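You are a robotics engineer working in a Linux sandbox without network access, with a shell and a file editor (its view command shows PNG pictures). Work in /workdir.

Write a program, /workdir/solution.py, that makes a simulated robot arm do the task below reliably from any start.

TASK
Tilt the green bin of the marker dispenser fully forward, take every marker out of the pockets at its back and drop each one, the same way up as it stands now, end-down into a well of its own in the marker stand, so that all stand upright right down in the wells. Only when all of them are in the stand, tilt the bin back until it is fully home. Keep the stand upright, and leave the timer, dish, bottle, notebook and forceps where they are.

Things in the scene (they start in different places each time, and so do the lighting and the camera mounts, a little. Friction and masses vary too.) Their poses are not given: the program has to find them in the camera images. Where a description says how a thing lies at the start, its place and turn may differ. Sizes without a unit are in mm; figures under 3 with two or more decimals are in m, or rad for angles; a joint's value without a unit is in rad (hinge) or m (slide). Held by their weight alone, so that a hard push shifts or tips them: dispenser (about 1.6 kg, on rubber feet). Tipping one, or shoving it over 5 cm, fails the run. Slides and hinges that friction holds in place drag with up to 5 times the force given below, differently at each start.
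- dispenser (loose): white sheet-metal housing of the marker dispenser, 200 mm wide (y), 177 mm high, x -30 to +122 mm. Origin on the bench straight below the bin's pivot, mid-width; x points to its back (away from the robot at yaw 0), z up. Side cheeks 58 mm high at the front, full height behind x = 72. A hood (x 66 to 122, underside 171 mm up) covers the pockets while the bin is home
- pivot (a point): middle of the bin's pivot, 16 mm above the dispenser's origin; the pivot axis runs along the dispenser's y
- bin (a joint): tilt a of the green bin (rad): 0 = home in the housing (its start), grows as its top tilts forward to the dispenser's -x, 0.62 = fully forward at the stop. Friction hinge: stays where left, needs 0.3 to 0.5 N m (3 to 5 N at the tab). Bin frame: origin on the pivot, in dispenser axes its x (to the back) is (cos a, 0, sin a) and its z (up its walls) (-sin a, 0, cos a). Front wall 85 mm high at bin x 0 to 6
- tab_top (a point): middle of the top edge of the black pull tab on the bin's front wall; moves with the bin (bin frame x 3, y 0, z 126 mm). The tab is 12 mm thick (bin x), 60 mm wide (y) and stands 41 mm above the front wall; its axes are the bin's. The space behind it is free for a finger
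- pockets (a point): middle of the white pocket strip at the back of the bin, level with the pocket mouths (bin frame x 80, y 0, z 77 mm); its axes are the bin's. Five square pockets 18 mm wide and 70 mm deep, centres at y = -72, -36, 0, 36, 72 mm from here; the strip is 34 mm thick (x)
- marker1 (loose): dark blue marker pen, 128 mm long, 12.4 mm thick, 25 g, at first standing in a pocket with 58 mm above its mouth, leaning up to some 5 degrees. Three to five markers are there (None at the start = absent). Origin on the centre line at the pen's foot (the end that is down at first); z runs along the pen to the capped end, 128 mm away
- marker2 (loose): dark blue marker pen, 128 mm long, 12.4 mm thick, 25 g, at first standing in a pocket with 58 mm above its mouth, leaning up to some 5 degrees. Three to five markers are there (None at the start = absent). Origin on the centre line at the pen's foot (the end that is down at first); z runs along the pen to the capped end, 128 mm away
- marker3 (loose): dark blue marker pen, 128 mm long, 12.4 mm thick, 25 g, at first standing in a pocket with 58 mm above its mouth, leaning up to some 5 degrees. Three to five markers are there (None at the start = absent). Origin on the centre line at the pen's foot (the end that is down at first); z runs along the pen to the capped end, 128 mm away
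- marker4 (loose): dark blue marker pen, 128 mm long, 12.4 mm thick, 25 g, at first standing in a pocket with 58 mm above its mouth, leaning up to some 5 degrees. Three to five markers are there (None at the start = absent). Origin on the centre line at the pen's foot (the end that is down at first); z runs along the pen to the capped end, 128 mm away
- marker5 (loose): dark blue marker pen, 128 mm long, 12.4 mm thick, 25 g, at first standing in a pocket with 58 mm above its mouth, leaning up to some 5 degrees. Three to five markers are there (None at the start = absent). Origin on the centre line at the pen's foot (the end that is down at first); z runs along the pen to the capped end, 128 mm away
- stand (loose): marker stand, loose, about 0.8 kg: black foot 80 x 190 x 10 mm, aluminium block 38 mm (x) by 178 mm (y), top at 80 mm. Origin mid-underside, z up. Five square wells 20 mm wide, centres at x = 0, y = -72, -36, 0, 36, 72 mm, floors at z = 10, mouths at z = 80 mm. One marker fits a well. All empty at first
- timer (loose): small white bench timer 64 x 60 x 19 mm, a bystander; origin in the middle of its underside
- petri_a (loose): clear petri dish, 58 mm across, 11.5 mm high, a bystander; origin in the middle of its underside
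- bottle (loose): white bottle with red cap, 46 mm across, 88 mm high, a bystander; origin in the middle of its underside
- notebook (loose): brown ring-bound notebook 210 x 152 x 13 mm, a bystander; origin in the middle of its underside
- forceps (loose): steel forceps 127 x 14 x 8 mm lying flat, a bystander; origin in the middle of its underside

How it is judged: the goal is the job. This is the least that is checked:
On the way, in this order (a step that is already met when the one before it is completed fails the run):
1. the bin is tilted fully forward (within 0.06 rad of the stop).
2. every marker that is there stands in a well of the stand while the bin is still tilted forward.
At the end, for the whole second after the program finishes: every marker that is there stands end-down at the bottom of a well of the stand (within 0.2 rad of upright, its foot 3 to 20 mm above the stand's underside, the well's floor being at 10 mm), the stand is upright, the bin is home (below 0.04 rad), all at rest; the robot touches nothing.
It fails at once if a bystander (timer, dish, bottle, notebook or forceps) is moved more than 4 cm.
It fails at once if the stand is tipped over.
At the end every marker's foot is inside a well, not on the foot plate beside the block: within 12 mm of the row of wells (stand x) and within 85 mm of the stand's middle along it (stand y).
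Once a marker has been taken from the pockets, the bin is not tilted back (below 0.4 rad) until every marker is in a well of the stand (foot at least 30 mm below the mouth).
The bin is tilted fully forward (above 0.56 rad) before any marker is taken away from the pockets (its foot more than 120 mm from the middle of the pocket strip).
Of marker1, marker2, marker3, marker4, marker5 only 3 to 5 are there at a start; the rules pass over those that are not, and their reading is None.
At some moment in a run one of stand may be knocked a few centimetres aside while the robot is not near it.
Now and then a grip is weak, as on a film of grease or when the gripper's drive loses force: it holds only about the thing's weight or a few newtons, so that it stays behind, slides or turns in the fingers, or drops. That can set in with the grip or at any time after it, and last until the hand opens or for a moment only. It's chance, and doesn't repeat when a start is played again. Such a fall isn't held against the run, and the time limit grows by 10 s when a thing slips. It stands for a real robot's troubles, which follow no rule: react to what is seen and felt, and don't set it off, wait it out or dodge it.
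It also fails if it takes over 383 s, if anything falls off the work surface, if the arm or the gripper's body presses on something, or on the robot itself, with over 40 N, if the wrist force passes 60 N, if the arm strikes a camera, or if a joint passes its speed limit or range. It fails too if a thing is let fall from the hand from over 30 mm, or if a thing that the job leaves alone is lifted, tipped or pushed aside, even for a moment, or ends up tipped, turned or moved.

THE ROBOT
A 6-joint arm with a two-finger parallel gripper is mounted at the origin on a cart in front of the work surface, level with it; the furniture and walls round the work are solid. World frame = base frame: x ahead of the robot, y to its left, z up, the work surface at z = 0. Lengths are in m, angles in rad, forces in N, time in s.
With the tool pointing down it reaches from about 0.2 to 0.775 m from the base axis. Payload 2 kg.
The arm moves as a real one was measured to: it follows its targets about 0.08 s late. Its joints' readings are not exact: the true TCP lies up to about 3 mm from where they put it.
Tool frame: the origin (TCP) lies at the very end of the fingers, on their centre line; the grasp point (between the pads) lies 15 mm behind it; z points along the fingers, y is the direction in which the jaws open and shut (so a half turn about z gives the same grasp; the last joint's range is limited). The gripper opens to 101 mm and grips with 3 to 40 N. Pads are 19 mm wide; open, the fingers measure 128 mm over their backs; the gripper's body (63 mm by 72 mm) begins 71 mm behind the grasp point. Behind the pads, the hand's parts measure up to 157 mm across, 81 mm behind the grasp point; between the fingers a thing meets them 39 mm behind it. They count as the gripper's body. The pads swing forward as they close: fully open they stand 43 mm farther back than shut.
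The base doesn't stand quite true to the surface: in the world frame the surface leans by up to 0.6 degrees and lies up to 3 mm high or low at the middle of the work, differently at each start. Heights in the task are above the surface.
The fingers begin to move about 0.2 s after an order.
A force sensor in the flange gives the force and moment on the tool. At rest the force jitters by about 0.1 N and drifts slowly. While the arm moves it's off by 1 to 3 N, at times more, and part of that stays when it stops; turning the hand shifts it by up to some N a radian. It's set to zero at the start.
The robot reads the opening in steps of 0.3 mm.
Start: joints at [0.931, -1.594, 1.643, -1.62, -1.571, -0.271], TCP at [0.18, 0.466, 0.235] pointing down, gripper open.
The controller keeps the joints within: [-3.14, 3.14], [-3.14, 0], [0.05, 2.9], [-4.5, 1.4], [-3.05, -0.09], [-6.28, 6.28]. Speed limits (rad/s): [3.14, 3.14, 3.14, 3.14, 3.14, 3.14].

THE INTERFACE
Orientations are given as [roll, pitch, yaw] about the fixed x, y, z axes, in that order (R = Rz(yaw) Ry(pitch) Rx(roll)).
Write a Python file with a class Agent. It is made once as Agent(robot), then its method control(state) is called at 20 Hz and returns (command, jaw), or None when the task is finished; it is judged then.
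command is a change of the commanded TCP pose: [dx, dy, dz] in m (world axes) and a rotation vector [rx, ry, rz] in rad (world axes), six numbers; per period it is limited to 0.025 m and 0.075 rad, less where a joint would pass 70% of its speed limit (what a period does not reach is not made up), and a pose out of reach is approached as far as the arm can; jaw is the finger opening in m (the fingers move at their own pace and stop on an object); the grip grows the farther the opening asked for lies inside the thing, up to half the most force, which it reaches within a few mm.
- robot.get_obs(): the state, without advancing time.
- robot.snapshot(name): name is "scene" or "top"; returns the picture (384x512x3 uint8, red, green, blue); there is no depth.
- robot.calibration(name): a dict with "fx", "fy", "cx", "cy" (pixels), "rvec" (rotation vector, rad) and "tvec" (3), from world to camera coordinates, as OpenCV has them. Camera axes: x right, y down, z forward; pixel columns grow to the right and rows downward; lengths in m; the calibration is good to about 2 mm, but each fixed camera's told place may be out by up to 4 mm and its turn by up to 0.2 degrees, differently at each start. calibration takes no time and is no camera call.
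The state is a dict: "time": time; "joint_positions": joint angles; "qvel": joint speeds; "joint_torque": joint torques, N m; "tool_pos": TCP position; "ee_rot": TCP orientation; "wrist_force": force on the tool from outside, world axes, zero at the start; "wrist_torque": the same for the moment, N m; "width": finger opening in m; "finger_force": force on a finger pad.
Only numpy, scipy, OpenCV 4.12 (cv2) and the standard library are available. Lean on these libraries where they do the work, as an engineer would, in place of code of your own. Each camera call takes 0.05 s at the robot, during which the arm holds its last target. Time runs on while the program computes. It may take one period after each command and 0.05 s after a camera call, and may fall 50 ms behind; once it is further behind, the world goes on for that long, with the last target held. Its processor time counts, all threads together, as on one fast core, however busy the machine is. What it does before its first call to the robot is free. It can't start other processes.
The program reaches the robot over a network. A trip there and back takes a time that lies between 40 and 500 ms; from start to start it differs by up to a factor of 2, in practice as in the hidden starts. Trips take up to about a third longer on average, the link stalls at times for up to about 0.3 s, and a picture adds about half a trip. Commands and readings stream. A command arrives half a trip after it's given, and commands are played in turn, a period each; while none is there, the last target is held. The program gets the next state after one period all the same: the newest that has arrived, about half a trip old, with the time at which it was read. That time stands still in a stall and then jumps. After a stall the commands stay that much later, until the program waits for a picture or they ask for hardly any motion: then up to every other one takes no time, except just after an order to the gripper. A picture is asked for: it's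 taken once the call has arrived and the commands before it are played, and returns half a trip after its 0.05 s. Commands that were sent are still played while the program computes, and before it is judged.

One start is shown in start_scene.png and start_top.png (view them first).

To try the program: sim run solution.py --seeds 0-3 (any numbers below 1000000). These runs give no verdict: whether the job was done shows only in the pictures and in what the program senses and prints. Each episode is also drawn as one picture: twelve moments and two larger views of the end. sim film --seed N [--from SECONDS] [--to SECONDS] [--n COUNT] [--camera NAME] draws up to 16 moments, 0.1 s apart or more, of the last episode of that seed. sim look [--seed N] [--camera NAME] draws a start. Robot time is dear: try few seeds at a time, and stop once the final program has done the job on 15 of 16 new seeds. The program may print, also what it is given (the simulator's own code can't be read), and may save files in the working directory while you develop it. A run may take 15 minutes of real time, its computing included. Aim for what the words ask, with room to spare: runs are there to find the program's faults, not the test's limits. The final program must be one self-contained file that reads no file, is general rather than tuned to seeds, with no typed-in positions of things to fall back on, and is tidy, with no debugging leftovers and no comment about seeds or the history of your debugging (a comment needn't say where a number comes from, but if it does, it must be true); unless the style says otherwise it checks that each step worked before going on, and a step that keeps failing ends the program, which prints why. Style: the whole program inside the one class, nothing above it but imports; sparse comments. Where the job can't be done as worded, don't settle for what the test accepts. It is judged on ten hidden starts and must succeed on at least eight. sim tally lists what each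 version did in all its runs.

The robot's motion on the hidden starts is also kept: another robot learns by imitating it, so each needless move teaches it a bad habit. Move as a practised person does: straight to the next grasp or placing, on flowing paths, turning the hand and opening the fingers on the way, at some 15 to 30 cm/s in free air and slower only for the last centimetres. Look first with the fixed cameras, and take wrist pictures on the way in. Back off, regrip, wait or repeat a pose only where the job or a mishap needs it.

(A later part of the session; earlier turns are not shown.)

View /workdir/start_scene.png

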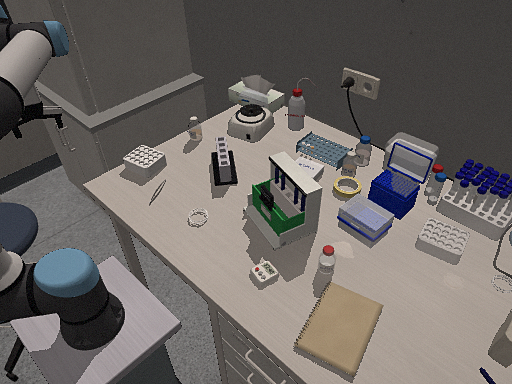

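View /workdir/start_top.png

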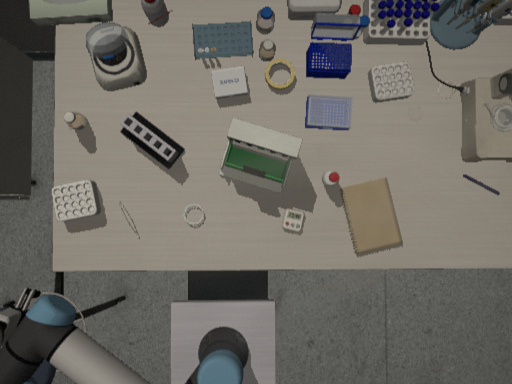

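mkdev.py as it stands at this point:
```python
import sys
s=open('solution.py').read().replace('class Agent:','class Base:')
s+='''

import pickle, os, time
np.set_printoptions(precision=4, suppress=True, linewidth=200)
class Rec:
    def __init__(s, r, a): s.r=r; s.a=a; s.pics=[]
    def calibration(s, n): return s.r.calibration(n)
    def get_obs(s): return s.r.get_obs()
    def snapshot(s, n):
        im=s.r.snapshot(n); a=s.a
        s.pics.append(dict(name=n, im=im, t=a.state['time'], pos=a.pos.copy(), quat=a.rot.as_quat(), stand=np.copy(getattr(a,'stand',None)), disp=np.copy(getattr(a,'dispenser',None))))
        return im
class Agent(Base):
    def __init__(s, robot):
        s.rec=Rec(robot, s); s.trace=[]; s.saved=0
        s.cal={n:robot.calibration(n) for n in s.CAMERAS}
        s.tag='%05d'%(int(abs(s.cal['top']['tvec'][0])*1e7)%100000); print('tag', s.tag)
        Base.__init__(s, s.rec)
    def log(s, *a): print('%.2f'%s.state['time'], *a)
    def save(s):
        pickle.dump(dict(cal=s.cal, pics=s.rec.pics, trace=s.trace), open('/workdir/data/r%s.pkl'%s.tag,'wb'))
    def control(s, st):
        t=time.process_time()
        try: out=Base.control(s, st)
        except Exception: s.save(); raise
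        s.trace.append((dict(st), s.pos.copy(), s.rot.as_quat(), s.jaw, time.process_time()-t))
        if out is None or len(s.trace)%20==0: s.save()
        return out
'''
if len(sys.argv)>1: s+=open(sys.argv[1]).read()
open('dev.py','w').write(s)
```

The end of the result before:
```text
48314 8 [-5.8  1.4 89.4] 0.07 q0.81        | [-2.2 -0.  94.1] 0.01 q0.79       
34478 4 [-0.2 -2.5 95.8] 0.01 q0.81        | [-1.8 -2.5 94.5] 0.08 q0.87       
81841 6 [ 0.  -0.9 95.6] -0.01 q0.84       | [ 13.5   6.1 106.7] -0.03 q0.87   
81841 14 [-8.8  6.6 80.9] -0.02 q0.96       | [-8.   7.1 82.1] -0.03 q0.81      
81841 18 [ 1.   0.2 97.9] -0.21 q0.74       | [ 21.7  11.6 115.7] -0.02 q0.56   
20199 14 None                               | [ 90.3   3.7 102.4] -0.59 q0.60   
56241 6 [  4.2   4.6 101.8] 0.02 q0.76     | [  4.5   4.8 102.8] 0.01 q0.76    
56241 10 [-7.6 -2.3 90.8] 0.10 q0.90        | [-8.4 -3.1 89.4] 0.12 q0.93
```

```bash
cd /workdir && python3 mkdev.py inj.py && sim run dev.py --seeds 17-19 > log17.txt 2>&1; grep -v " occ \| bias \| stand \[" log17.txt | cut -c1-170
```

```text
seed 17: ran (64.62 s, 0.95 s of it while the program computed)
  peaks (forces smoothed over 0.04 s; joint_speed as a share of its limit): {'wrist_N': 25.9, 'joint_speed': 0.57}
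  printed:
    tag 99581
    0.00 start [ 0.5493 -0.1652 -0.0025 -0.4422  0.     -0.0731  0.7646  0.0428 -1.0647] 0.8766666666666667
    5.66 pull True [0.  0.  0.  0.  0.  2.6 9.  8.3 7.5 6.7 6.1 5.5 5.4 5.3 5.3] 0.0013493384527620386
    7.31 disp [ 0.5481 -0.1647 -0.0025 -0.4428  0.6239 -0.0842  0.7976  0.0736 -1.0884] 0.843846949327818
    7.31 {0: np.float64(-0.07311848641923922), 1: np.float64(-0.036701147832622655), 2: np.float64(-0.0003871643809305345), 3: np.float64(0.035558626460040925), 4: np.flo
    8.77 grip 0.01136 [-0.8288  1.1605  1.643 ]
    11.59 held [-0.0024 -0.0009  0.0929] [ 0.0179 -0.005  -0.9998] 0.9142857142857143 0.11200000000000007 0.4787215
    13.47 insert False 0.053574635135078874 [ 0.  -0.   0.9 -0.8 -0.  -0.4 -0.   0.   0.4  1.2  0.8  0.3 -0.7 -0.1]
    13.78 unmoved 0.9834710743801653
    17.12 grip 0.011644000000000002 [-4.7417  2.6025  4.3618]
    18.97 INJECTED 1.4856815486879777
    22.30 disp [ 0.5482 -0.1647 -0.0025 -0.4427  0.625  -0.0885  0.8168  0.0895 -1.1032] 0.8571428571428571
    22.30 stock [0] {0: np.float64(-0.07300728284578706), 1: np.float64(-0.03662687008241962), 2: np.float64(-0.00034913742198519165)}
    25.69 disp [ 0.5482 -0.1647 -0.0025 -0.4427  0.6257 -0.0907  0.8306  0.1001 -1.1138] 0.8682092555331992
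    25.69 fallen [0.2514 0.1709 0.0053] [0.9814 0.192  0.004 ] 0.9714285714285714 0.66937267885531 116 True True
    25.69 plug [0.8452 1.3077] [0.9812 0.1928 0.    ]
    29.98 grip 0.01136 [-3.881   1.606   4.1046]
    32.73 held [-0.0018  0.0001  0.0906] [-0.0089  0.0034 -1.    ] 0.8571428571428571 0.11200000000000007 0.60934985
    34.68 insert False 0.055791623364037105 [ 0.   1.5  1.  -0.4 -1.2 -0.7  0.2  0.1  0.3  0.5 -0.1  0.2 -0.6]
    34.96 unmoved 0.9752066115702479
    38.17 grip 0.01136 [-4.4578  3.1385  4.4139]
    41.02 held [ 0.0024 -0.0009  0.0928] [ 0.0011  0.002  -1.    ] 0.9142857142857143 0.11400000000000007 0.61636364
    42.97 insert False 0.05431126786791356 [ 0.  -0.  -0.9 -1.6 -1.5 -0.9 -0.9 -0.7 -0.4 -0.2 -0.8 -0.7 -1. ]
    43.27 unmoved 0.9752066115702479
    46.49 grip 0.01136 [-3.8402  2.6746  5.2767]
    49.49 held [ 0.0013 -0.0009  0.0937] [-0.      0.0034 -1.    ] 0.9428571428571428 0.11400000000000007 0.60550284
    53.06 held [0.0012 0.0005 0.0962] [ 0.0085 -0.0068 -0.9999] 0.8857142857142857 0.11500000000000007 0.50306284
    54.97 insert False 0.05420802473001679 [ 0.   0.3  0.4  0.4 -0.6  0.  -1.  -0.5 -0.1  0.6  0.2 -0.4 -1.3]
    55.27 unmoved 0.9831932773109243
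    59.67 disp [ 0.5482 -0.1648 -0.0025 -0.4425  0.6261 -0.0919  0.8391  0.1058 -1.1192] 0.8752515090543259
    59.67 stock [0, 1, 2, 3] {}
    62.98 disp [ 0.5482 -0.1648 -0.0025 -0.4426  0.6269 -0.0918  0.8451  0.1089 -1.1226] 0.8843058350100603
    62.98 fallen [0.2514 0.1709 0.0057] [0.9812 0.1929 0.0006] 0.9714285714285714 0.6700693705011792 115 True True
    62.98 plug [0.8624 1.3353] [0.9812 0.193  0.    ]
    Stopped: a fallen marker cannot be found or reached
seed 18: ran (86.67 s, 0.56 s of it while the program computed)
  peaks (forces smoothed over 0.04 s; joint_speed as a share of its limit): {'wrist_N': 25.95, 'joint_speed': 0.58}
  printed:
    tag 46013
    0.00 start [ 0.5971  0.2912 -0.0029 -0.1096  0.     -0.3901 -0.0335  1.2091 -0.9952] 0.8786885245901639
    4.87 pull True [0.  0.  0.  0.  0.  0.  7.5 8.4 7.4 6.7 6.1 5.4 5.2 5.  5. ] 0.001841081844672517
    6.53 disp [ 0.5955  0.292  -0.0029 -0.1109  0.6285 -0.4041 -0.0267  1.2247 -0.9851] 0.8611111111111112
    6.53 {0: np.float64(-0.07227598739553129), 1: np.float64(-0.036012905528646166), 3: np.float64(0.036445032170321745), 4: np.float64(0.07172543996966013)}
    7.88 grip 0.011644000000000002 [-1.1474 -0.9147  4.9783]
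    10.51 held [-0.0044  0.0013  0.0931] [-0.0107 -0.0052 -0.9999] 0.9714285714285714 0.11100000000000007 0.6492001
    12.47 insert False 0.05281868073965862 [ 0.   0.5  1.   0.2 -0.1 -0.2 -0.3 -0.2 -0.9  0.1 -0.9 -0.3 -0.8]
    12.76 unmoved 0.9777777777777777
    15.97 grip 0.01136 [ 0.6811 -0.5312  2.9889]
    18.59 held [-0.0019 -0.      0.0929] [-0.006 -0.001 -1.   ] 0.9142857142857143 0.11400000000000007 0.60750365
    20.58 insert False 0.05467112687873053 [0.  2.9 2.2 1.3 1.4 1.5 2.5 1.8 2.1 2.7 2.1 1.6 1.8]
    20.88 unmoved 0.967032967032967
    24.18 grip 0.01136 [ 2.2304 -1.0683  0.3459]
    26.13 INJECTED 1.5900300453797451
    28.88 disp [ 0.5953  0.2918 -0.0029 -0.11    0.6287 -0.4143 -0.0186  1.2394 -0.9837] 0.8426124197002142
    28.88 stock [1, 2] {4: np.float64(0.07248539152358685)}
    31.62 disp [ 0.5953  0.2919 -0.0029 -0.11    0.6257 -0.4257 -0.0119  1.2537 -0.9776] 0.8540372670807453
    31.62 fallen [0.6016 0.0788 0.0046] [-0.8863  0.4632 -0.0004] 0.9857142857142858 0.7179868048781708 125 True True
    31.62 plug [1.4333 0.862 ] [-0.8863  0.4631  0.    ]
    37.19 fallen touch [-0.0012  0.0007 -0.0013]
    37.78 grip 0.010224 [ 1.6883 -3.5106  1.9059]
    43.05 held [-0.0799  0.0009  0.0858] [ 0.687  -0.0063 -0.7266] 0.9142857142857143 0.1340000000000001 0.6372047
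    45.12 insert False 0.054014127825263006 [ 0.   0.3  1.9  1.6 -0.9 -1.1 -0.2  0.3 -0.4  0.3  0.1 -0.7 -0.8]
    45.42 unmoved 0.9746835443037974
    51.88 disp [ 0.5953  0.2919 -0.0029 -0.1103  0.6269 -0.4361 -0.0056  1.2666 -0.9731] 0.8561076604554866
    51.88 stock [1, 2, 3] {4: np.float64(0.072188608562975)}
    56.50 disp [ 0.5953  0.2919 -0.0029 -0.1104  0.6263 -0.4454 -0.0013  1.2767 -0.9672] 0.8583247156153051
    56.50 stock [1, 2, 3] {4: np.float64(0.07215817867516708)}
    61.22 disp [ 0.5953  0.2919 -0.0029 -0.1105  0.6263 -0.4542  0.0027  1.2861 -0.9616] 0.8592132505175983
    61.22 stock [1, 2, 3] {4: np.float64(0.07205841342999725)}
    65.89 disp [ 0.5953  0.2919 -0.0029 -0.1098  0.6265 -0.4615  0.0082  1.2955 -0.961 ] 0.8581780538302277
    65.89 stock [1, 2, 3] {4: np.float64(0.07217129029781338)}
    71.04 disp [ 0.5954  0.2919 -0.003  -0.11    0.6266 -0.469   0.0118  1.3032 -0.9577] 0.865424430641822
    71.04 stock [1, 2, 3] {4: np.float64(0.07218990480406043)}
    75.77 disp [ 0.5954  0.292  -0.003  -0.1104  0.6277 -0.4757  0.014   1.3091 -0.9539] 0.867983367983368
    75.77 stock [1, 2, 3] {4: np.float64(0.07212415833839848)}
    80.50 disp [ 0.5954  0.292  -0.003  -0.1098  0.6267 -0.4825  0.018   1.3166 -0.9524] 0.8642487046632125
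    80.50 stock [1, 2, 3] {4: np.float64(0.0720834405117425)}
    85.22 disp [ 0.5954  0.292  -0.003  -0.1104  0.6264 -0.4888  0.02    1.3217 -0.9485] 0.8633540372670807
    85.22 stock [1, 2, 3] {4: np.float64(0.07186456078650177)}
    Stopped: too many markers slipped or were missed
seed 19: ran (53.01 s, 0.48 s of it while the program computed)
  peaks (forces smoothed over 0.04 s; joint_speed as a share of its limit): {'wrist_N': 25.61, 'joint_speed': 0.65}
  printed:
    tag 42500
    0.00 start [ 0.5884  0.1486 -0.0035 -0.3316  0.     -0.5901 -1.263  -0.2331  0.1992] 0.7955307262569833
    4.88 pull True [0.  0.  0.  0.  0.  0.  4.3 8.7 7.9 7.1 6.3 5.8 5.3 5.1 5.1] 0.003762577860837622
    6.40 disp [ 0.5872  0.1499 -0.0035 -0.3345  0.6291 -0.6098 -1.2459 -0.2052  0.2027] 0.7739583333333333
    6.40 {1: np.float64(-0.03685229239016868), 2: np.float64(-0.00047806329574341265), 4: np.float64(0.07154691567796206)}
    7.71 grip 0.011644000000000002 [ 3.2994 -1.0902  1.7362]
    9.56 INJECTED 1.4820320295700922
    12.35 disp [ 0.5872  0.1498 -0.0035 -0.3336  0.6304 -0.6249 -1.2343 -0.1851  0.2064] 0.7760416666666666
    12.35 stock [] {2: np.float64(-0.00012920900092519376), 4: np.float64(0.07194579742200156)}
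    15.18 disp [ 0.5872  0.1498 -0.0036 -0.3342  0.6303 -0.6394 -1.2242 -0.1667  0.2111] 0.7874743326488707
    15.18 fallen [ 0.6081 -0.237   0.0028] [-0.5018  0.8648 -0.0188] 0.9571428571428572 0.6753532432658262 115 True True
    15.18 plug [0.7284 1.4553] [-0.5028  0.8644  0.    ]
    21.76 fallen touch [ 0.0008 -0.0013  0.001 ]
    22.29 grip 0.010792000000000001 [0.6704 0.6912 2.7265]
    25.99 held [ 0.0859 -0.0018  0.0618] [-0.8182  0.0233 -0.5744] 0.8 0.12200000000000008 0.5208432
    27.99 insert False 0.05974951878103624 [ 0.   0.4 -1.  -0.6 -1.  -1.5 -0.9 -0.3 -0.2 -0.7 -1.3 -0.5 -1.  -0.5]
    28.23 unmoved 0.9887640449438202
    31.52 grip 0.01136 [-0.6659  0.9253  1.2042]
    33.88 held [ 0.0001 -0.0001  0.0944] [-0.0066  0.0049 -1.    ] 0.9 0.11500000000000007 0.5661216
    35.88 insert False 0.05585360734116798 [ 0.  -0.1  0.1 -1.  -0.6 -0.5 -0.  -0.6 -0.7  0.3  0.3 -0.3 -0.5]
    36.15 unmoved 1.0
    39.30 grip 0.01136 [ 1.0701 -0.4063  1.2814]
    41.96 held [ 0.0007 -0.      0.0931] [-0.0053  0.0018 -1.    ] 0.8714285714285714 0.11500000000000007 0.5581776
    44.00 insert False 0.05696599471896066 [ 0.  -0.8  0.5 -1.6 -1.6 -0.7 -0.4 -0.2 -0.4 -0.8 -0.8 -0.3 -1.3]
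    44.24 unmoved 1.0
    46.67 disp [ 0.5871  0.1496 -0.0036 -0.3321  0.6316 -0.6538 -1.2121 -0.1467  0.2131] 0.8077324973876698
    46.67 stock [2, 3, 4] {}
    48.17 touch -0.0019206047737752425
    50.32 push -0.030795130070091714 [5.5 9.2 9.6 9.6 8.9 9.1 7.8 8.5 8.8 8.3 8.2 8.2 8.3 8.1 8.2]
    51.65 disp [ 0.5886  0.1478 -0.0036 -0.3226  0.0123 -0.6519 -1.2225 -0.1564  0.2209] 0.819377990430622
seed 17 drawn, picture: /workdir/pics/film_34_17.png
seed 18 drawn, picture: /workdir/pics/film_34_18.png
seed 19 drawn, picture: /workdir/pics/film_34_19.png
3 run
```

View /workdir/pics/film_34_18.png

View /workdir/pics/film_34_17.png

```bash
cd /workdir && cat tr.py; python3 tr.py 46013 51.8 55 | cut -c1-200; grep " stand \[" log17.txt | head -12
```

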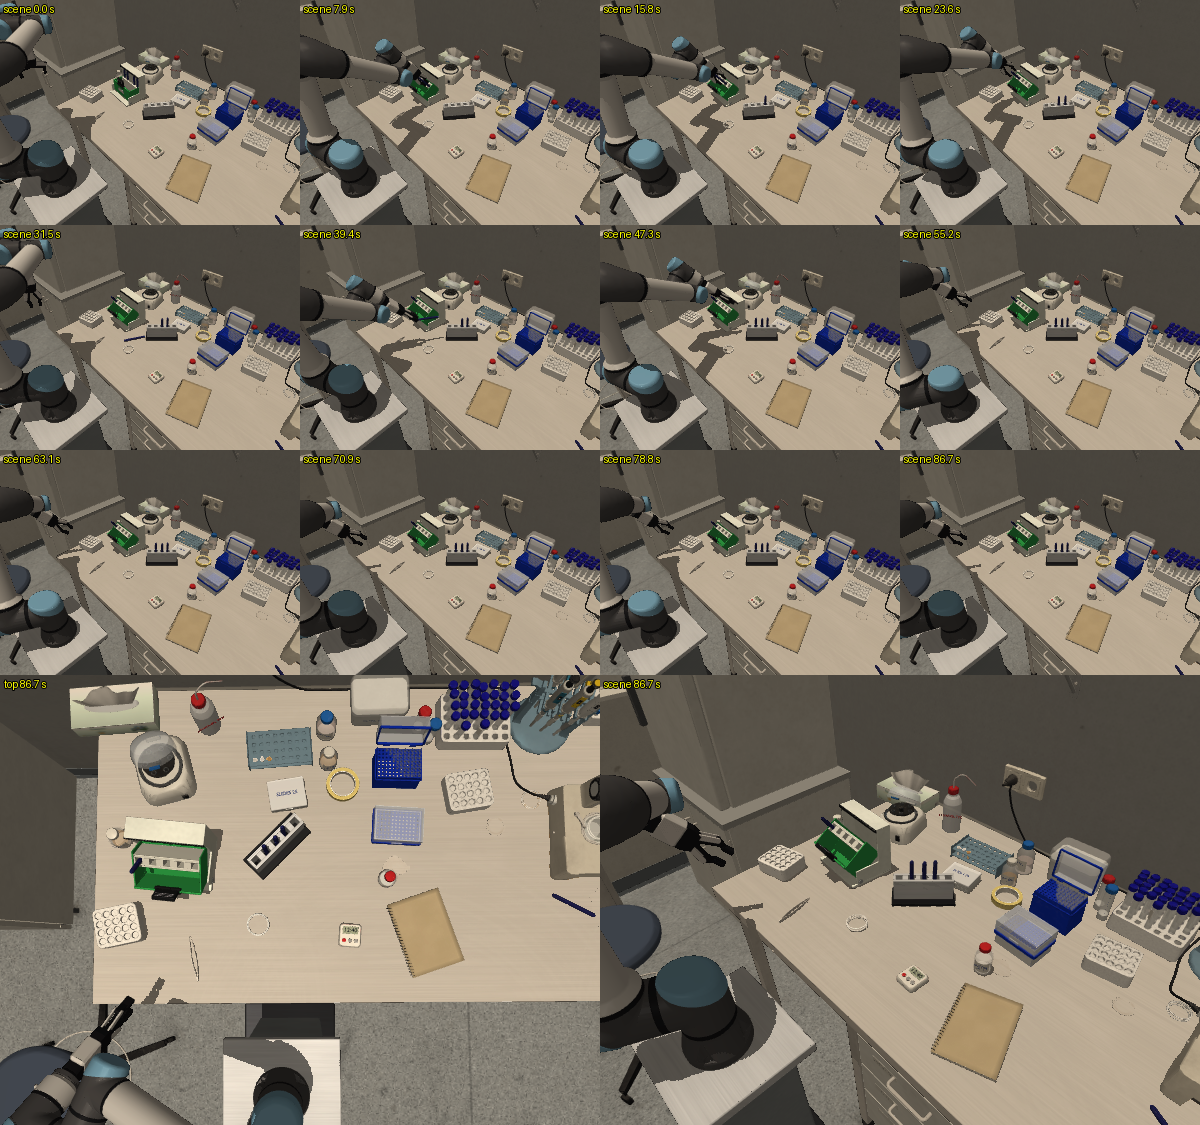

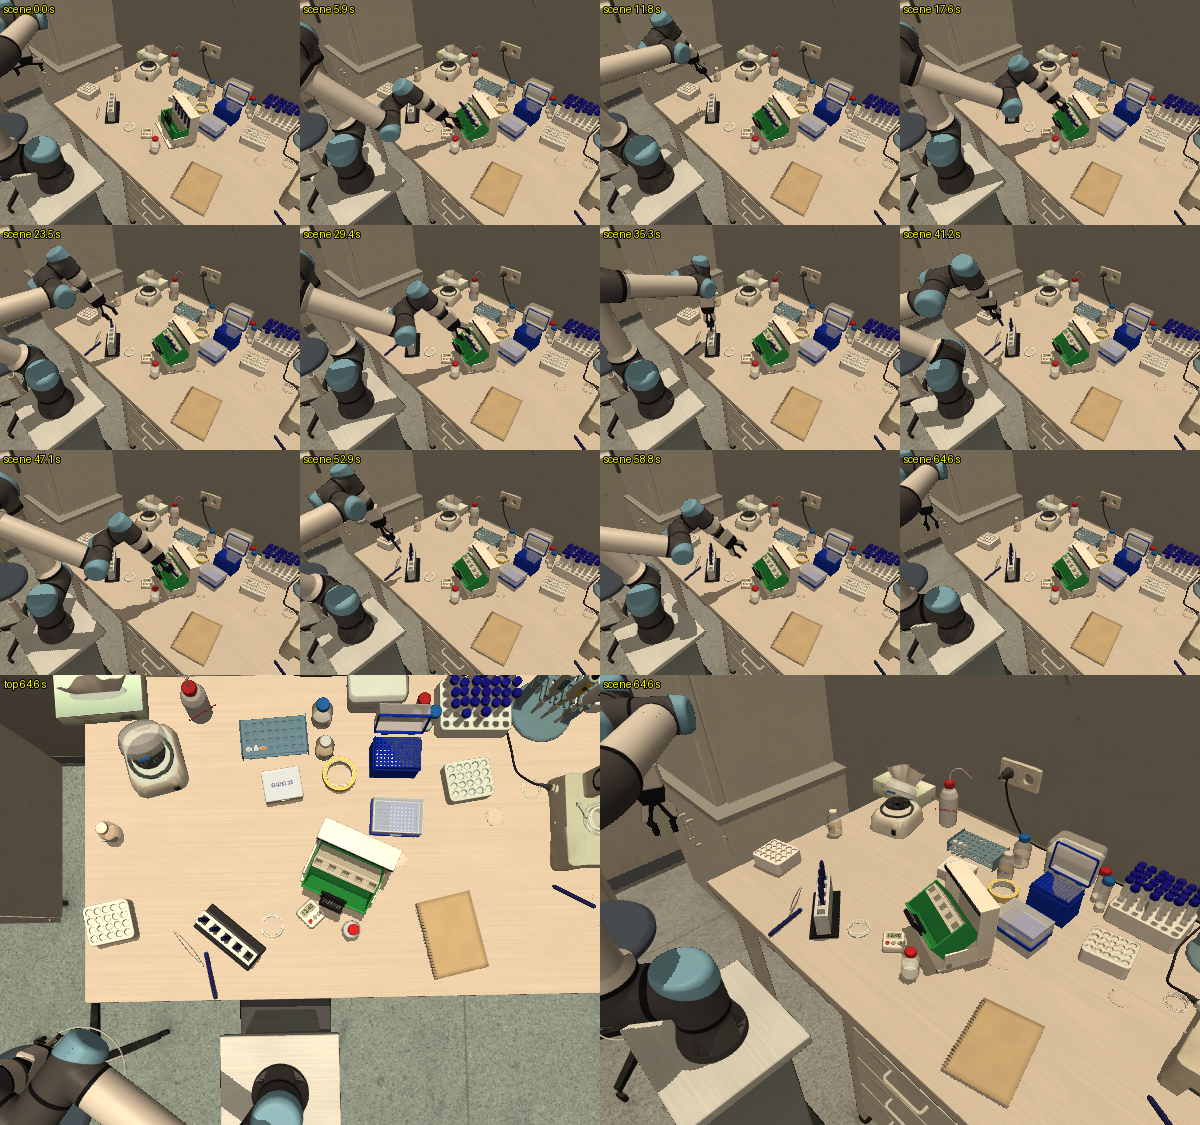

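```text
import pickle,sys,numpy as np
from scipy.spatial.transform import Rotation as Ro
np.set_printoptions(precision=1,suppress=True,linewidth=200)
d=pickle.load(open(f'data/r{sys.argv[1]}.pkl','rb'))
for a,b in zip(sys.argv[2::2],sys.argv[3::2]):
  for st,pos,q,jaw,ct in d['trace']:
    if float(a)<=st['time']<=float(b):
        r=Ro.from_euler('xyz',st['ee_rot'])
        print('%.2f'%st['time'],st['tool_pos']*1e3,(pos-st['tool_pos'])*1e3,'%.3f'%(Ro.from_quat(q)*r.inv()).magnitude(),'Fw',st['wrist_force'],'Ft',r.inv().apply(st['wrist_force']),'w%.1f f%.1f j%.0f'%(st['width']*1e3,st['finger_force'],jaw*1e3),'%.2f'%ct if ct>.02 else '')
  print()
51.92 [324.  407.7 184.1] [ 2.7 -0.5  0.1] 0.005 Fw [ 2.1 -0.8 -1.2] Ft [0.3 0.7 2.4] w32.1 f0.0 j32 
51.99 [324.  407.7 184.1] [ 7.9 -1.4  0.3] 0.014 Fw [ 2.  -1.  -0.9] Ft [0.2 0.9 2.3] w32.1 f0.0 j32 
52.04 [324.  407.7 184.1] [16.5 -2.9  0.6] 0.029 Fw [ 2.3 -0.8 -1. ] Ft [0.4 1.  2.4] w32.1 f0.0 j32 
52.09 [324.1 407.7 184.1] [28.  -4.9  0.9] 0.050 Fw [ 2.1 -0.9 -0.9] Ft [0.2 1.  2.2] w32.1 f0.0 j32 
52.14 [324.3 407.7 184.2] [41.1 -7.2  1.4] 0.073 Fw [ 2.  -0.8 -0.7] Ft [0.3 1.1 2. ] w32.1 f0.0 j32 
52.17 [324.7 407.7 184.1] [54.4 -9.6  1.8] 0.097 Fw [ 1.1 -0.7 -1.1] Ft [-0.1  0.1  1.7] w32.1 f0.0 j32 
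52.23 [327.1 407.3 184.2] [ 65.8 -11.7   2.3] 0.117 Fw [ 1.7 -0.2 -0.6] Ft [0.6 0.7 1.5] w32.1 f0.0 j32 
52.29 [332.2 406.8 184.4] [ 74.5 -13.6   2.5] 0.132 Fw [ 2.  -2.2 -0.6] Ft [-1.   1.5  2.4] w32.1 f0.0 j32 
52.34 [336.2 407.4 184.8] [ 84.3 -16.7   2.6] 0.150 Fw [ 2.3 -3.  -0.7] Ft [-1.5  1.9  2.9] w32.1 f0.0 j32 
52.38 [338.  409.5 185.1] [ 96.3 -21.2   2.7] 0.172 Fw [ 1.7 -2.  -1.2] Ft [-0.9  0.9  2.5] w32.1 f0.0 j32 
52.44 [339.6 413.8 185.8] [108.4 -27.9   2.5] 0.194 Fw [ 1.4 -1.8 -0.9] Ft [-0.9  0.8  2.1] w32.1 f0.0 j32 
52.48 [340.7 417.2 186.2] [121.1 -33.7   2.5] 0.218 Fw [ 2.  -1.6 -0.8] Ft [-0.5  1.2  2.4] w32.1 f0.0 j32 
52.52 [341.7 420.6 186.7] [133.9 -39.5   2.5] 0.241 Fw [ 1.7 -2.1 -1.1] Ft [-1.1  1.   2.5] w32.1 f0.0 j32 
52.59 [343.3 426.  187.4] [146.1 -47.4   2.2] 0.263 Fw [ 2.3 -1.5 -1.3] Ft [-0.2  1.   2.8] w32.1 f0.0 j32 
52.64 [344.5 430.  188. ] [158.6 -53.8   2.2] 0.287 Fw [ 2.5 -2.6 -0.6] Ft [-1.1  2.1  2.9] w32.1 f0.0 j32 
52.69 [345.8 434.  188.5] [171.1 -60.2   2.1] 0.310 Fw [ 1.9 -1.7 -0.3] Ft [-0.6  1.5  2. ] w32.1 f0.0 j32 
52.73 [346.9 437.2 189. ] [183.8 -65.9   2.1] 0.333 Fw [ 2.1 -1.9 -0.9] Ft [-0.7  1.2  2.6] w32.1 f0.0 j32 
52.78 [348.2 441.1 189.5] [195.9 -72.1   1.8] 0.356 Fw [ 2.2 -1.8 -0.8] Ft [-0.6  1.4  2.5] w32.1 f0.0 j32 
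52.83 [349.6 445.  190.1] [206.9 -78.1   0.8] 0.376 Fw [ 2.2 -2.2 -0.3] Ft [-0.9  1.8  2.3] w32.1 f0.0 j32 
52.88 [351.  448.8 190.6] [215.7 -83.7  -1.3] 0.391 Fw [ 1.6 -2.2 -1. ] Ft [-1.2  1.   2.4] w32.1 f0.0 j32 
52.94 [352.7 453.2 191.3] [221.8 -89.3  -4.9] 0.400 Fw [ 1.6 -1.9 -1.2] Ft [-0.9  0.8  2.4] w32.1 f0.0 j32 
52.99 [354.1 457.  191.8] [226.  -93.8  -9.7] 0.403 Fw [ 1.8 -1.6 -1.4] Ft [-0.5  0.7  2.7] w32.1 f0.0 j32 
53.04 [355.6 460.7 192.3] [228.8 -98.1 -15.2] 0.404 Fw [ 1.6 -1.  -1.3] Ft [-0.1  0.4  2.3] w32.1 f0.0 j32 
53.09 [357.2 464.2 192.6] [ 231.  -102.   -20.7] 0.404 Fw [ 1.6 -1.  -1. ] Ft [-0.1  0.6  2. ] w32.1 f0.0 j32 
53.15 [359.3 467.8 192. ] [ 232.7 -106.   -25.3] 0.404 Fw [ 1.2 -0.9  0.1] Ft [-0.2  1.2  1. ] w32.1 f0.0 j32 
53.19 [360.9 469.8 190.6] [ 234.9 -108.5  -29.1] 0.405 Fw [ 1.1 -0.7  0.5] Ft [-0.1  1.3  0.6] w32.1 f0.0 j32 
53.23 [362.5 471.3 188.3] [ 236.7 -110.3  -31.6] 0.406 Fw [ 0.7 -0.7  0.2] Ft [-0.3  0.8  0.6] w32.1 f0.0 j32 
53.30 [365.4 472.7 182.9] [ 236.6 -112.   -30.1] 0.409 Fw [ 2.3 -1.7  0.7] Ft [-0.5  2.5  1.5] w32.1 f0.0 j32 
53.33 [366.9 473.1 179.7] [ 237.1 -112.6  -29.6] 0.410 Fw [ 1.6 -0.9  0.6] Ft [-0.1  1.7  0.9] w32.1 f0.0 j0 
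53.40 [370.  473.6 172.8] [ 235.1 -113.2  -24.2] 0.414 Fw [ 2.3 -1.5 -0.7] Ft [-0.2  1.4  2.4] w32.1 f0.0 j0 
53.44 [371.9 473.9 168.4] [ 233.6 -113.5  -20.4] 0.417 Fw [ 2.3 -1.4 -0.2] Ft [-0.2  1.8  2. ] w32.1 f0.0 j0 
53.48 [373.8 474.1 164.2] [ 231.8 -113.8  -16.2] 0.419 Fw [ 2.2 -1.5 -1.4] Ft [-0.2  0.8  2.9] w32.1 f0.0 j0 
53.54 [376.2 474.4 158.6] [ 229.3 -114.1  -10.7] 0.422 Fw [ 1.9 -1.4 -0.4] Ft [-0.3  1.4  1.9] w32.1 f0.0 j0 
53.59 [377.8 474.6 154.8] [ 227.7 -114.3   -6.9] 0.424 Fw [ 2.3 -1.1 -1.1] Ft [0.2 1.  2.6] w32.1 f0.0 j0 
53.64 [379.  474.7 152.1] [ 226.5 -114.4   -4.2] 0.426 Fw [ 1.6 -1.2 -0.9] Ft [-0.3  0.8  2. ] w32.1 f0.0 j0 
53.69 [379.8 474.8 150.5] [ 225.7 -114.5   -2.6] 0.427 Fw [ 2.2 -1.5 -0.2] Ft [-0.2  1.7  2. ] w32.1 f0.0 j0 
53.73 [380.2 474.8 149.8] [ 225.4 -114.5   -1.9] 0.427 Fw [ 2.1 -1.9 -0.2] Ft [-0.7  1.8  2.1] w31.0 f0.0 j0 
53.79 [380.3 474.9 149.6] [ 225.2 -114.6   -1.7] 0.427 Fw [ 2.1 -2.  -0.4] Ft [-0.8  1.7  2.3] w23.9 f0.0 j0 
53.84 [380.4 474.9 149.6] [ 225.1 -114.6   -1.7] 0.427 Fw [ 2.  -1.8 -0.3] Ft [-0.6  1.6  2.1] w17.3 f0.0 j0 
53.88 [380.4 474.9 149.6] [ 225.1 -114.6   -1.7] 0.427 Fw [ 1.8 -2.2 -0.3] Ft [-1.   1.6  2.1] w12.2 f0.0 j0 
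53.93 [380.4 474.9 149.6] [ 225.1 -114.6   -1.7] 0.427 Fw [ 1.9 -1.8 -0.1] Ft [-0.7  1.7  1.9] w5.7 f0.0 j32 
53.98 [380.4 474.9 149.6] [ 225.1 -114.6   -1.7] 0.427 Fw [ 1.9 -1.7 -0.2] Ft [-0.6  1.6  1.9] w0.6 f0.0 j32 
54.04 [380.4 474.9 149.6] [ 225.1 -114.6   -1.7] 0.427 Fw [ 1.9 -2.  -0.4] Ft [-0.8  1.6  2.2] w0.0 f0.0 j32 
54.09 [380.4 474.9 149.7] [ 225.1 -114.6   -1.7] 0.427 Fw [ 1.7 -2.  -0.3] Ft [-0.9  1.5  2. ] w0.0 f0.0 j32 
54.12 [380.4 474.9 149.7] [ 225.1 -114.6   -1.7] 0.427 Fw [ 1.7 -1.9 -0.4] Ft [-0.8  1.4  2. ] w0.0 f0.0 j32 
54.18 [380.4 474.9 149.7] [ 225.1 -114.6   -1.8] 0.427 Fw [ 1.8 -2.  -0.2] Ft [-0.9  1.6  2. ] w0.0 f0.0 j32 
54.24 [380.4 474.9 149.7] [ 225.1 -114.6   -1.8] 0.427 Fw [ 2.  -1.7 -0.4] Ft [-0.5  1.5  2.2] w0.0 f0.0 j32 
54.27 [380.4 474.9 149.7] [ 225.1 -114.6   -1.8] 0.427 Fw [ 1.5 -1.8 -0.4] Ft [-0.8  1.2  1.9] w0.0 f0.0 j32 
54.34 [380.4 474.9 149.7] [ 225.1 -114.6   -1.7] 0.427 Fw [ 1.6 -1.9 -0.5] Ft [-0.8  1.3  2. ] w2.0 f0.0 j32 
54.38 [380.4 474.9 149.7] [ 225.1 -114.6   -1.8] 0.427 Fw [ 1.9 -2.  -0.3] Ft [-0.8  1.7  2.1] w7.1 f0.0 j32 
54.44 [380.4 474.9 149.7] [ 225.1 -114.6   -1.7] 0.427 Fw [ 1.8 -2.  -0.2] Ft [-0.9  1.6  2. ] w14.5 f0.0 j32 
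54.47 [380.4 474.9 149.7] [ 225.1 -114.6   -1.7] 0.427 Fw [ 1.8 -1.8 -0.3] Ft [-0.7  1.5  1.9] w17.6 f0.0 j32 
54.54 [380.4 474.9 149.7] [ 225.  -114.6   -1.6] 0.427 Fw [ 1.6 -2.  -0.4] Ft [-1.   1.3  2. ] w27.3 f0.0 j32 
54.59 [380.4 474.9 149.7] [ 224.7 -114.6   -1.2] 0.427 Fw [ 1.8 -2.  -0.3] Ft [-0.8  1.6  2.1] w31.8 f0.0 j32 
54.64 [380.4 474.9 149.7] [ 223.9 -114.5   -0.1] 0.427 Fw [ 1.9 -1.9 -0.4] Ft [-0.8  1.5  2.2] w32.1 f0.0 j32 
54.69 [380.4 474.9 149.7] [ 222.6 -114.4    1.7] 0.427 Fw [ 1.9 -2.1 -0.1] Ft [-0.9  1.8  1.9] w32.1 f0.0 j32 
54.74 [380.4 474.9 149.7] [ 220.8 -114.2    4.2] 0.427 Fw [ 1.9 -1.8 -0.1] Ft [-0.7  1.7  1.9] w32.1 f0.0 j32 
54.79 [380.4 474.9 149.7] [ 218.8 -113.9    7.1] 0.427 Fw [ 2.  -1.9 -0.2] Ft [-0.7  1.7  2.1] w32.1 f0.0 j32 
54.84 [380.2 474.9 149.8] [ 216.5 -113.7   10.3] 0.427 Fw [ 1.9 -1.8 -0.4] Ft [-0.6  1.5  2.1] w32.1 f0.0 j32 
54.90 [379.8 474.9 150.4] [ 214.  -113.3   14.1] 0.427 Fw [ 2.4 -1.6 -0.9] Ft [-0.2  1.4  2.7] w32.1 f0.0 j32 
54.94 [379.1 475.  151.2] [ 211.1 -113.2   19. ] 0.426 Fw [ 2.  -1.6 -1.3] Ft [-0.4  0.9  2.8] w32.1 f0.0 j32 
54.98 [378.4 475.1 152.3] [ 207.9 -113.9   24.8] 0.426 Fw [ 2.4 -1.6 -1.3] Ft [-0.1  1.1  2.9] w32.1 f0.0 j32 

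    0.00 stand [ 0.4533  0.1825  0.0003  2.436   0.      0.0465  0.7284 -0.0985 -0.6802] 0.9241025641025641 3
    11.59 stand [ 0.4533  0.1826  0.0005  2.4373  0.      0.0689  0.7427 -0.1103 -0.6104] 0.9083419155509783 1
    22.30 stand [ 0.4533  0.1826  0.0002  2.4364  0.      0.0708  0.741  -0.1005 -0.6833] 0.9130879345603272 1
    25.69 stand [ 0.4134  0.1295  0.      2.4369  0.      0.0814  0.8348 -0.0769 -0.6456] 0.9228395061728395 4
    32.73 stand [ 0.4135  0.1298 -0.0001  2.4371  0.      0.1557  0.876  -0.0694 -0.6073] 0.9239583333333333 1
    41.02 stand [ 0.4134  0.1298 -0.      2.4382  0.      0.1543  0.857  -0.0784 -0.605 ] 0.9009287925696594 1
    49.49 stand [ 0.4133  0.1297  0.0001  2.439   0.      0.1541  0.8369 -0.0821 -0.5744] 0.8752577319587629 1
    53.06 stand [ 0.4133  0.1296  0.0001  2.4388  0.      0.1265  0.8345 -0.0917 -0.5975] 0.8753861997940268 1
    59.67 stand [ 0.4129  0.1294  0.0003  2.4393  0.      0.0704  0.7051 -0.0536 -0.6473] 0.8647450110864745 1
    62.98 stand [ 0.413   0.1294  0.0003  2.4391  0.      0.0742  0.7561 -0.0839 -0.6125] 0.8600823045267489 1
    0.00 stand [ 0.6469  0.0044 -0.0019  0.9008  0.     -0.6345  0.4501  0.8968 -0.19  ] 0.9345300950369588 2
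    10.51 stand [ 0.6467  0.0043 -0.0018  0.9005  0.     -0.7016  0.423   0.8898 -0.1962] 0.9086078639744952 1
```

```bash
cd /workdir && cat > jt.py <<'E'
import pickle,sys,numpy as np
np.set_printoptions(precision=2,suppress=True,linewidth=200)
d=pickle.load(open(f'data/r{sys.argv[1]}.pkl','rb'))
for st,pos,q,jaw,ct in d['trace'][::6]:
    if float(sys.argv[2])<=st['time']<=float(sys.argv[3]):print('%.2f'%st['time'],st['joint_positions'],st['tool_pos'],'%.0f'%(np.linalg.norm(pos-st['tool_pos'])*1e3))
E
python3 jt.py 46013 31 52; python3 jt.py 99581 46 60; python3 - <<'E'
import pickle,glob,numpy as np
np.set_printoptions(precision=2,suppress=True,linewidth=200)
for t in '58242 64612 15900 90488 99581 42500 99417 20199'.split():
    d=pickle.load(open(f'/workdir/data/r{t}.pkl','rb'));J=np.array([s[0]['joint_positions'] for s in d['trace']]);print(t,J.min(0),J.max(0))
E
sim look --help; sim look --seed 100 --camera top
```

```text
31.88 [ 0.93 -1.59  1.64 -1.62 -1.57 -0.27] [0.18 0.47 0.23] 28
32.17 [ 0.92 -1.59  1.64 -1.6  -1.6  -0.33] [0.19 0.45 0.23] 83
32.49 [ 0.87 -1.59  1.65 -1.56 -1.73 -0.6 ] [0.24 0.4  0.23] 98
32.79 [ 0.81 -1.62  1.73 -1.61 -1.91 -0.92] [0.29 0.34 0.23] 98
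33.09 [ 0.74 -1.68  1.87 -1.78 -2.08 -1.29] [0.35 0.28 0.22] 97
33.37 [ 0.64 -1.74  2.05 -2.07 -2.2  -1.71] [0.4  0.22 0.22] 91
33.69 [ 0.48 -1.78  2.26 -2.55 -2.21 -2.28] [0.45 0.16 0.21] 62
33.98 [ 0.42 -1.7   2.38 -2.84 -2.18 -2.43] [0.47 0.15 0.17] 79
34.29 [ 0.42 -1.52  2.47 -3.1  -2.18 -2.43] [0.47 0.15 0.1 ] 58
34.57 [ 0.41 -1.35  2.51 -3.32 -2.18 -2.44] [0.47 0.14 0.05] 31
34.89 [ 0.37 -1.25  2.5  -3.43 -2.16 -2.48] [0.48 0.14 0.03] 17
35.18 [ 0.35 -1.2   2.49 -3.48 -2.14 -2.5 ] [0.49 0.13 0.01] 2
35.48 [ 0.35 -1.19  2.49 -3.49 -2.14 -2.5 ] [0.5  0.13 0.01] 1
35.79 [ 0.35 -1.19  2.49 -3.49 -2.14 -2.5 ] [0.5  0.13 0.01] 1
36.09 [ 0.34 -1.18  2.49 -3.5  -2.14 -2.51] [0.5  0.13 0.01] 1
36.39 [ 0.34 -1.18  2.49 -3.5  -2.14 -2.51] [0.5  0.13 0.01] 1
36.69 [ 0.34 -1.18  2.49 -3.51 -2.14 -2.51] [0.5  0.13 0.01] 1
36.98 [ 0.34 -1.17  2.49 -3.51 -2.14 -2.51] [0.5  0.13 0.01] 2
37.29 [ 0.34 -1.18  2.48 -3.5  -2.14 -2.51] [0.5  0.13 0.01] 1
37.58 [ 0.34 -1.18  2.48 -3.5  -2.14 -2.51] [0.5  0.13 0.01] 0
37.89 [ 0.34 -1.18  2.48 -3.5  -2.14 -2.51] [0.5  0.13 0.01] 2
38.18 [ 0.34 -1.19  2.48 -3.49 -2.14 -2.51] [0.5  0.13 0.01] 19
38.48 [ 0.37 -1.25  2.49 -3.42 -2.15 -2.48] [0.49 0.14 0.03] 32
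38.79 [ 0.42 -1.36  2.49 -3.29 -2.18 -2.43] [0.47 0.15 0.05] 57
39.08 [ 0.43 -1.54  2.45 -3.07 -2.19 -2.42] [0.47 0.15 0.11] 60
39.38 [ 0.42 -1.69  2.36 -2.81 -2.17 -2.42] [0.47 0.15 0.16] 48
39.68 [ 0.29 -1.81  2.13 -2.33 -1.95 -2.46] [0.47 0.15 0.21] 57
39.99 [ 0.11 -1.73  1.75 -1.77 -1.69 -2.56] [0.47 0.15 0.27] 32
40.29 [ 0.08 -1.57  1.46 -1.45 -1.66 -2.7 ] [0.48 0.14 0.3 ] 19
40.58 [ 0.18 -1.5   1.42 -1.44 -1.85 -2.89] [0.49 0.13 0.29] 21
40.90 [ 0.27 -1.47  1.46 -1.51 -2.05 -3.11] [0.51 0.12 0.29] 20
41.19 [ 0.34 -1.47  1.58 -1.67 -2.24 -3.37] [0.52 0.11 0.28] 20
41.49 [ 0.39 -1.5   1.76 -1.95 -2.4  -3.73] [0.54 0.1  0.28] 19
41.79 [ 0.39 -1.53  1.97 -2.41 -2.48 -4.22] [0.55 0.09 0.27] 17
42.09 [ 0.35 -1.51  2.13 -2.91 -2.45 -4.75] [0.57 0.08 0.27] 18
42.39 [ 0.26 -1.5   2.27 -3.35 -2.28 -5.27] [0.58 0.07 0.26] 7
43.26 [ 0.2  -1.5   2.32 -3.48 -2.17 -5.44] [0.59 0.06 0.26] 13
43.55 [ 0.18 -1.52  2.27 -3.32 -2.16 -5.46] [0.6  0.06 0.26] 43
43.87 [ 0.14 -1.5   2.   -2.77 -2.14 -5.51] [0.63 0.04 0.25] 36
44.17 [ 0.12 -1.41  1.85 -2.55 -2.14 -5.53] [0.65 0.03 0.22] 22
44.46 [ 0.12 -1.38  1.88 -2.6  -2.14 -5.53] [0.65 0.03 0.2 ] 19
44.75 [ 0.12 -1.36  1.9  -2.65 -2.14 -5.53] [0.65 0.03 0.18] 35
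45.07 [ 0.12 -1.31  1.95 -2.74 -2.14 -5.53] [0.65 0.03 0.15] 15
45.67 [ 0.12 -1.29  1.96 -2.78 -2.14 -5.53] [0.65 0.03 0.14] 0
45.98 [ 0.12 -1.29  1.96 -2.78 -2.14 -5.53] [0.65 0.03 0.14] 6
46.27 [ 0.13 -1.3   1.96 -2.77 -2.14 -5.53] [0.65 0.04 0.14] 56
46.58 [ 0.17 -1.38  1.94 -2.64 -2.16 -5.51] [0.63 0.06 0.18] 53
46.88 [ 0.24 -1.43  1.97 -2.66 -2.17 -5.76] [0.62 0.1  0.2 ] 59
47.15 [ 0.31 -1.46  2.01 -2.7  -2.15 -6.05] [0.6  0.14 0.2 ] 63
47.48 [ 0.44 -1.47  1.98 -2.63 -2.16 -6.28] [0.58 0.22 0.21] 37
47.77 [ 0.68 -1.42  1.86 -2.39 -2.25 -6.28] [0.52 0.32 0.22] 36
48.08 [ 0.89 -1.34  1.69 -2.12 -2.31 -6.28] [0.46 0.42 0.22] 112
48.37 [ 1.06 -1.24  1.51 -1.88 -2.35 -6.28] [0.39 0.5  0.22] 237
48.67 [ 1.07 -1.11  1.44 -1.9  -2.36 -6.28] [0.41 0.53 0.19] 260
48.97 [ 1.05 -1.06  1.45 -1.95 -2.37 -6.28] [0.42 0.53 0.15] 251
49.27 [ 1.05 -1.05  1.45 -1.97 -2.37 -6.28] [0.43 0.53 0.15] 248
49.57 [ 1.05 -1.05  1.45 -1.97 -2.37 -6.28] [0.43 0.53 0.15] 248
49.81 [ 1.05 -1.05  1.45 -1.97 -2.37 -6.28] [0.43 0.53 0.15] 248
50.17 [ 1.05 -1.05  1.45 -1.97 -2.37 -6.28] [0.43 0.53 0.15] 244
50.48 [ 1.06 -1.06  1.44 -1.94 -2.37 -6.27] [0.42 0.53 0.16] 240
50.77 [ 1.08 -1.11  1.43 -1.86 -2.37 -6.24] [0.4  0.53 0.18] 276
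51.08 [ 1.09 -1.27  1.64 -1.9  -2.37 -6.22] [0.36 0.47 0.19] 271
51.99 [ 1.1  -1.42  1.84 -1.94 -2.37 -6.21] [0.32 0.41 0.18] 8
46.13 [-0.79 -1.75  2.31 -2.73 -1.37 -1.85] [ 0.51 -0.23  0.16] 16
46.42 [-0.78 -1.7   2.31 -2.78 -1.38 -1.85] [ 0.52 -0.23  0.15] 0
46.74 [-0.78 -1.7   2.31 -2.78 -1.38 -1.85] [ 0.52 -0.23  0.15] 18
47.04 [-0.79 -1.76  2.31 -2.71 -1.37 -1.86] [ 0.51 -0.23  0.16] 61
47.12 [-0.8  -1.81  2.3  -2.66 -1.36 -1.86] [ 0.5  -0.23  0.17] 78
47.62 [-0.85 -1.99  2.27 -2.44 -1.34 -1.9 ] [ 0.47 -0.21  0.23] 73
47.94 [-0.88 -2.13  2.23 -2.22 -1.31 -1.92] [ 0.44 -0.18  0.26] 107
48.24 [-0.85 -2.25  2.2  -1.94 -1.29 -1.83] [ 0.4  -0.11  0.26] 110
48.54 [-0.81 -2.34  2.18 -1.7  -1.24 -1.73] [ 0.37 -0.03  0.26] 106
48.83 [-0.77 -2.42  2.17 -1.49 -1.18 -1.63] [0.33 0.04 0.25] 40
49.87 [-0.74 -2.47  2.18 -1.4  -1.15 -1.57] [0.32 0.08 0.25] 5
50.17 [-0.75 -2.51  2.2  -1.42 -1.13 -1.31] [0.32 0.08 0.25] 7
50.44 [-0.72 -2.56  2.24 -1.47 -1.13 -0.92] [0.32 0.09 0.25] 7
50.77 [-0.6  -2.59  2.27 -1.6  -1.18 -0.41] [0.32 0.1  0.25] 7
51.07 [-0.42 -2.56  2.3  -1.75 -1.29  0.13] [0.32 0.1  0.25] 7
51.37 [-0.22 -2.48  2.3  -1.87 -1.44  0.66] [0.32 0.11 0.25] 7
51.66 [-0.05 -2.4   2.27 -1.93 -1.57  1.15] [0.33 0.12 0.25] 7
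51.97 [ 0.06 -2.31  2.22 -1.92 -1.66  1.63] [0.33 0.13 0.25] 7
52.24 [ 0.12 -2.24  2.17 -1.89 -1.7   2.01] [0.33 0.13 0.25] 7
53.17 [ 0.15 -2.17  2.12 -1.83 -1.71  2.4 ] [0.33 0.14 0.25] 2
53.48 [ 0.13 -2.16  2.11 -1.82 -1.7   2.39] [0.33 0.14 0.25] 51
53.75 [-0.02 -1.96  1.97 -1.7  -1.61  2.25] [0.37 0.11 0.23] 47
54.08 [-0.08 -1.82  1.95 -1.7  -1.58  2.2 ] [0.39 0.1  0.19] 16
54.35 [-0.08 -1.82  1.99 -1.74 -1.58  2.2 ] [0.39 0.1  0.18] 22
54.67 [-0.08 -1.81  2.04 -1.8  -1.58  2.2 ] [0.39 0.1  0.15] 31
54.97 [-0.08 -1.78  2.1  -1.89 -1.58  2.2 ] [0.39 0.1  0.12] 10
55.57 [-0.08 -1.77  2.12 -1.92 -1.58  2.2 ] [0.39 0.1  0.11] 0
55.88 [-0.08 -1.77  2.12 -1.92 -1.58  2.2 ] [0.39 0.1  0.11] 12
56.17 [-0.08 -1.79  2.1  -1.88 -1.58  2.2 ] [0.39 0.1  0.12] 62
56.46 [-0.09 -1.83  1.97 -1.72 -1.57  2.22] [0.39 0.1  0.18] 25
56.76 [-0.17 -1.86  1.98 -1.73 -1.52  2.33] [0.4  0.09 0.19] 34
57.08 [-0.26 -1.9   2.03 -1.78 -1.45  2.49] [0.41 0.07 0.19] 42
57.37 [-0.37 -1.95  2.1  -1.86 -1.37  2.72] [0.42 0.05 0.19] 42
57.67 [-0.47 -2.    2.18 -1.97 -1.31  3.  ] [0.44 0.03 0.19] 42
57.97 [-0.53 -2.04  2.26 -2.11 -1.28  3.31] [0.45 0.01 0.19] 42
58.27 [-0.54 -2.06  2.33 -2.27 -1.29  3.67] [ 0.46 -0.02  0.19] 42
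58.57 [-0.52 -2.03  2.37 -2.44 -1.36  4.06] [ 0.48 -0.04  0.18] 40
58.86 [-0.46 -1.97  2.38 -2.58 -1.49  4.45] [ 0.49 -0.06  0.18] 18
59.95 [-0.4  -1.91  2.36 -2.64 -1.59  4.74] [ 0.5  -0.08  0.18] 54
58242 [-0.66 -2.02  1.43 -3.13 -2.04 -1.95] [ 0.93 -1.27  2.38 -1.62 -1.39 -0.27]
64612 [-0.71 -2.03  1.34 -3.17 -1.88 -2.58] [ 0.93 -1.21  2.38 -1.54 -1.11 -0.27]
15900 [-0.78 -2.16  1.48 -3.16 -1.64 -2.34] [ 0.93 -1.31  2.6  -1.62 -1.11 -0.27]
90488 [-0.71 -2.27  1.64 -3.2  -1.78 -1.68] [ 0.93 -1.46  2.57 -1.62 -1.46 -0.27]
99581 [-0.88 -2.59  1.6  -3.1  -1.81 -1.92] [ 0.93 -1.41  2.57 -1.4  -1.12  5.99]
42500 [-0.77 -2.03  0.22 -3.54 -1.98 -3.  ] [ 0.93 -0.57  2.38 -0.63 -1.08 -0.27]
99417 [-0.78 -2.28  1.49 -3.16 -1.87 -2.1 ] [ 0.93 -1.37  2.57 -1.58 -1.14 -0.01]
20199 [-0.4  -1.89  1.2  -3.11 -2.   -1.27] [ 0.93 -1.16  2.32 -1.58 -1.56 -0.27]
usage: sim look [-h] [--seed SEED] [--camera CAMERA]

options:
  -h, --help       show this help message and exit
  --seed SEED
  --camera CAMERA
picture: /workdir/pics/look_18.png
```

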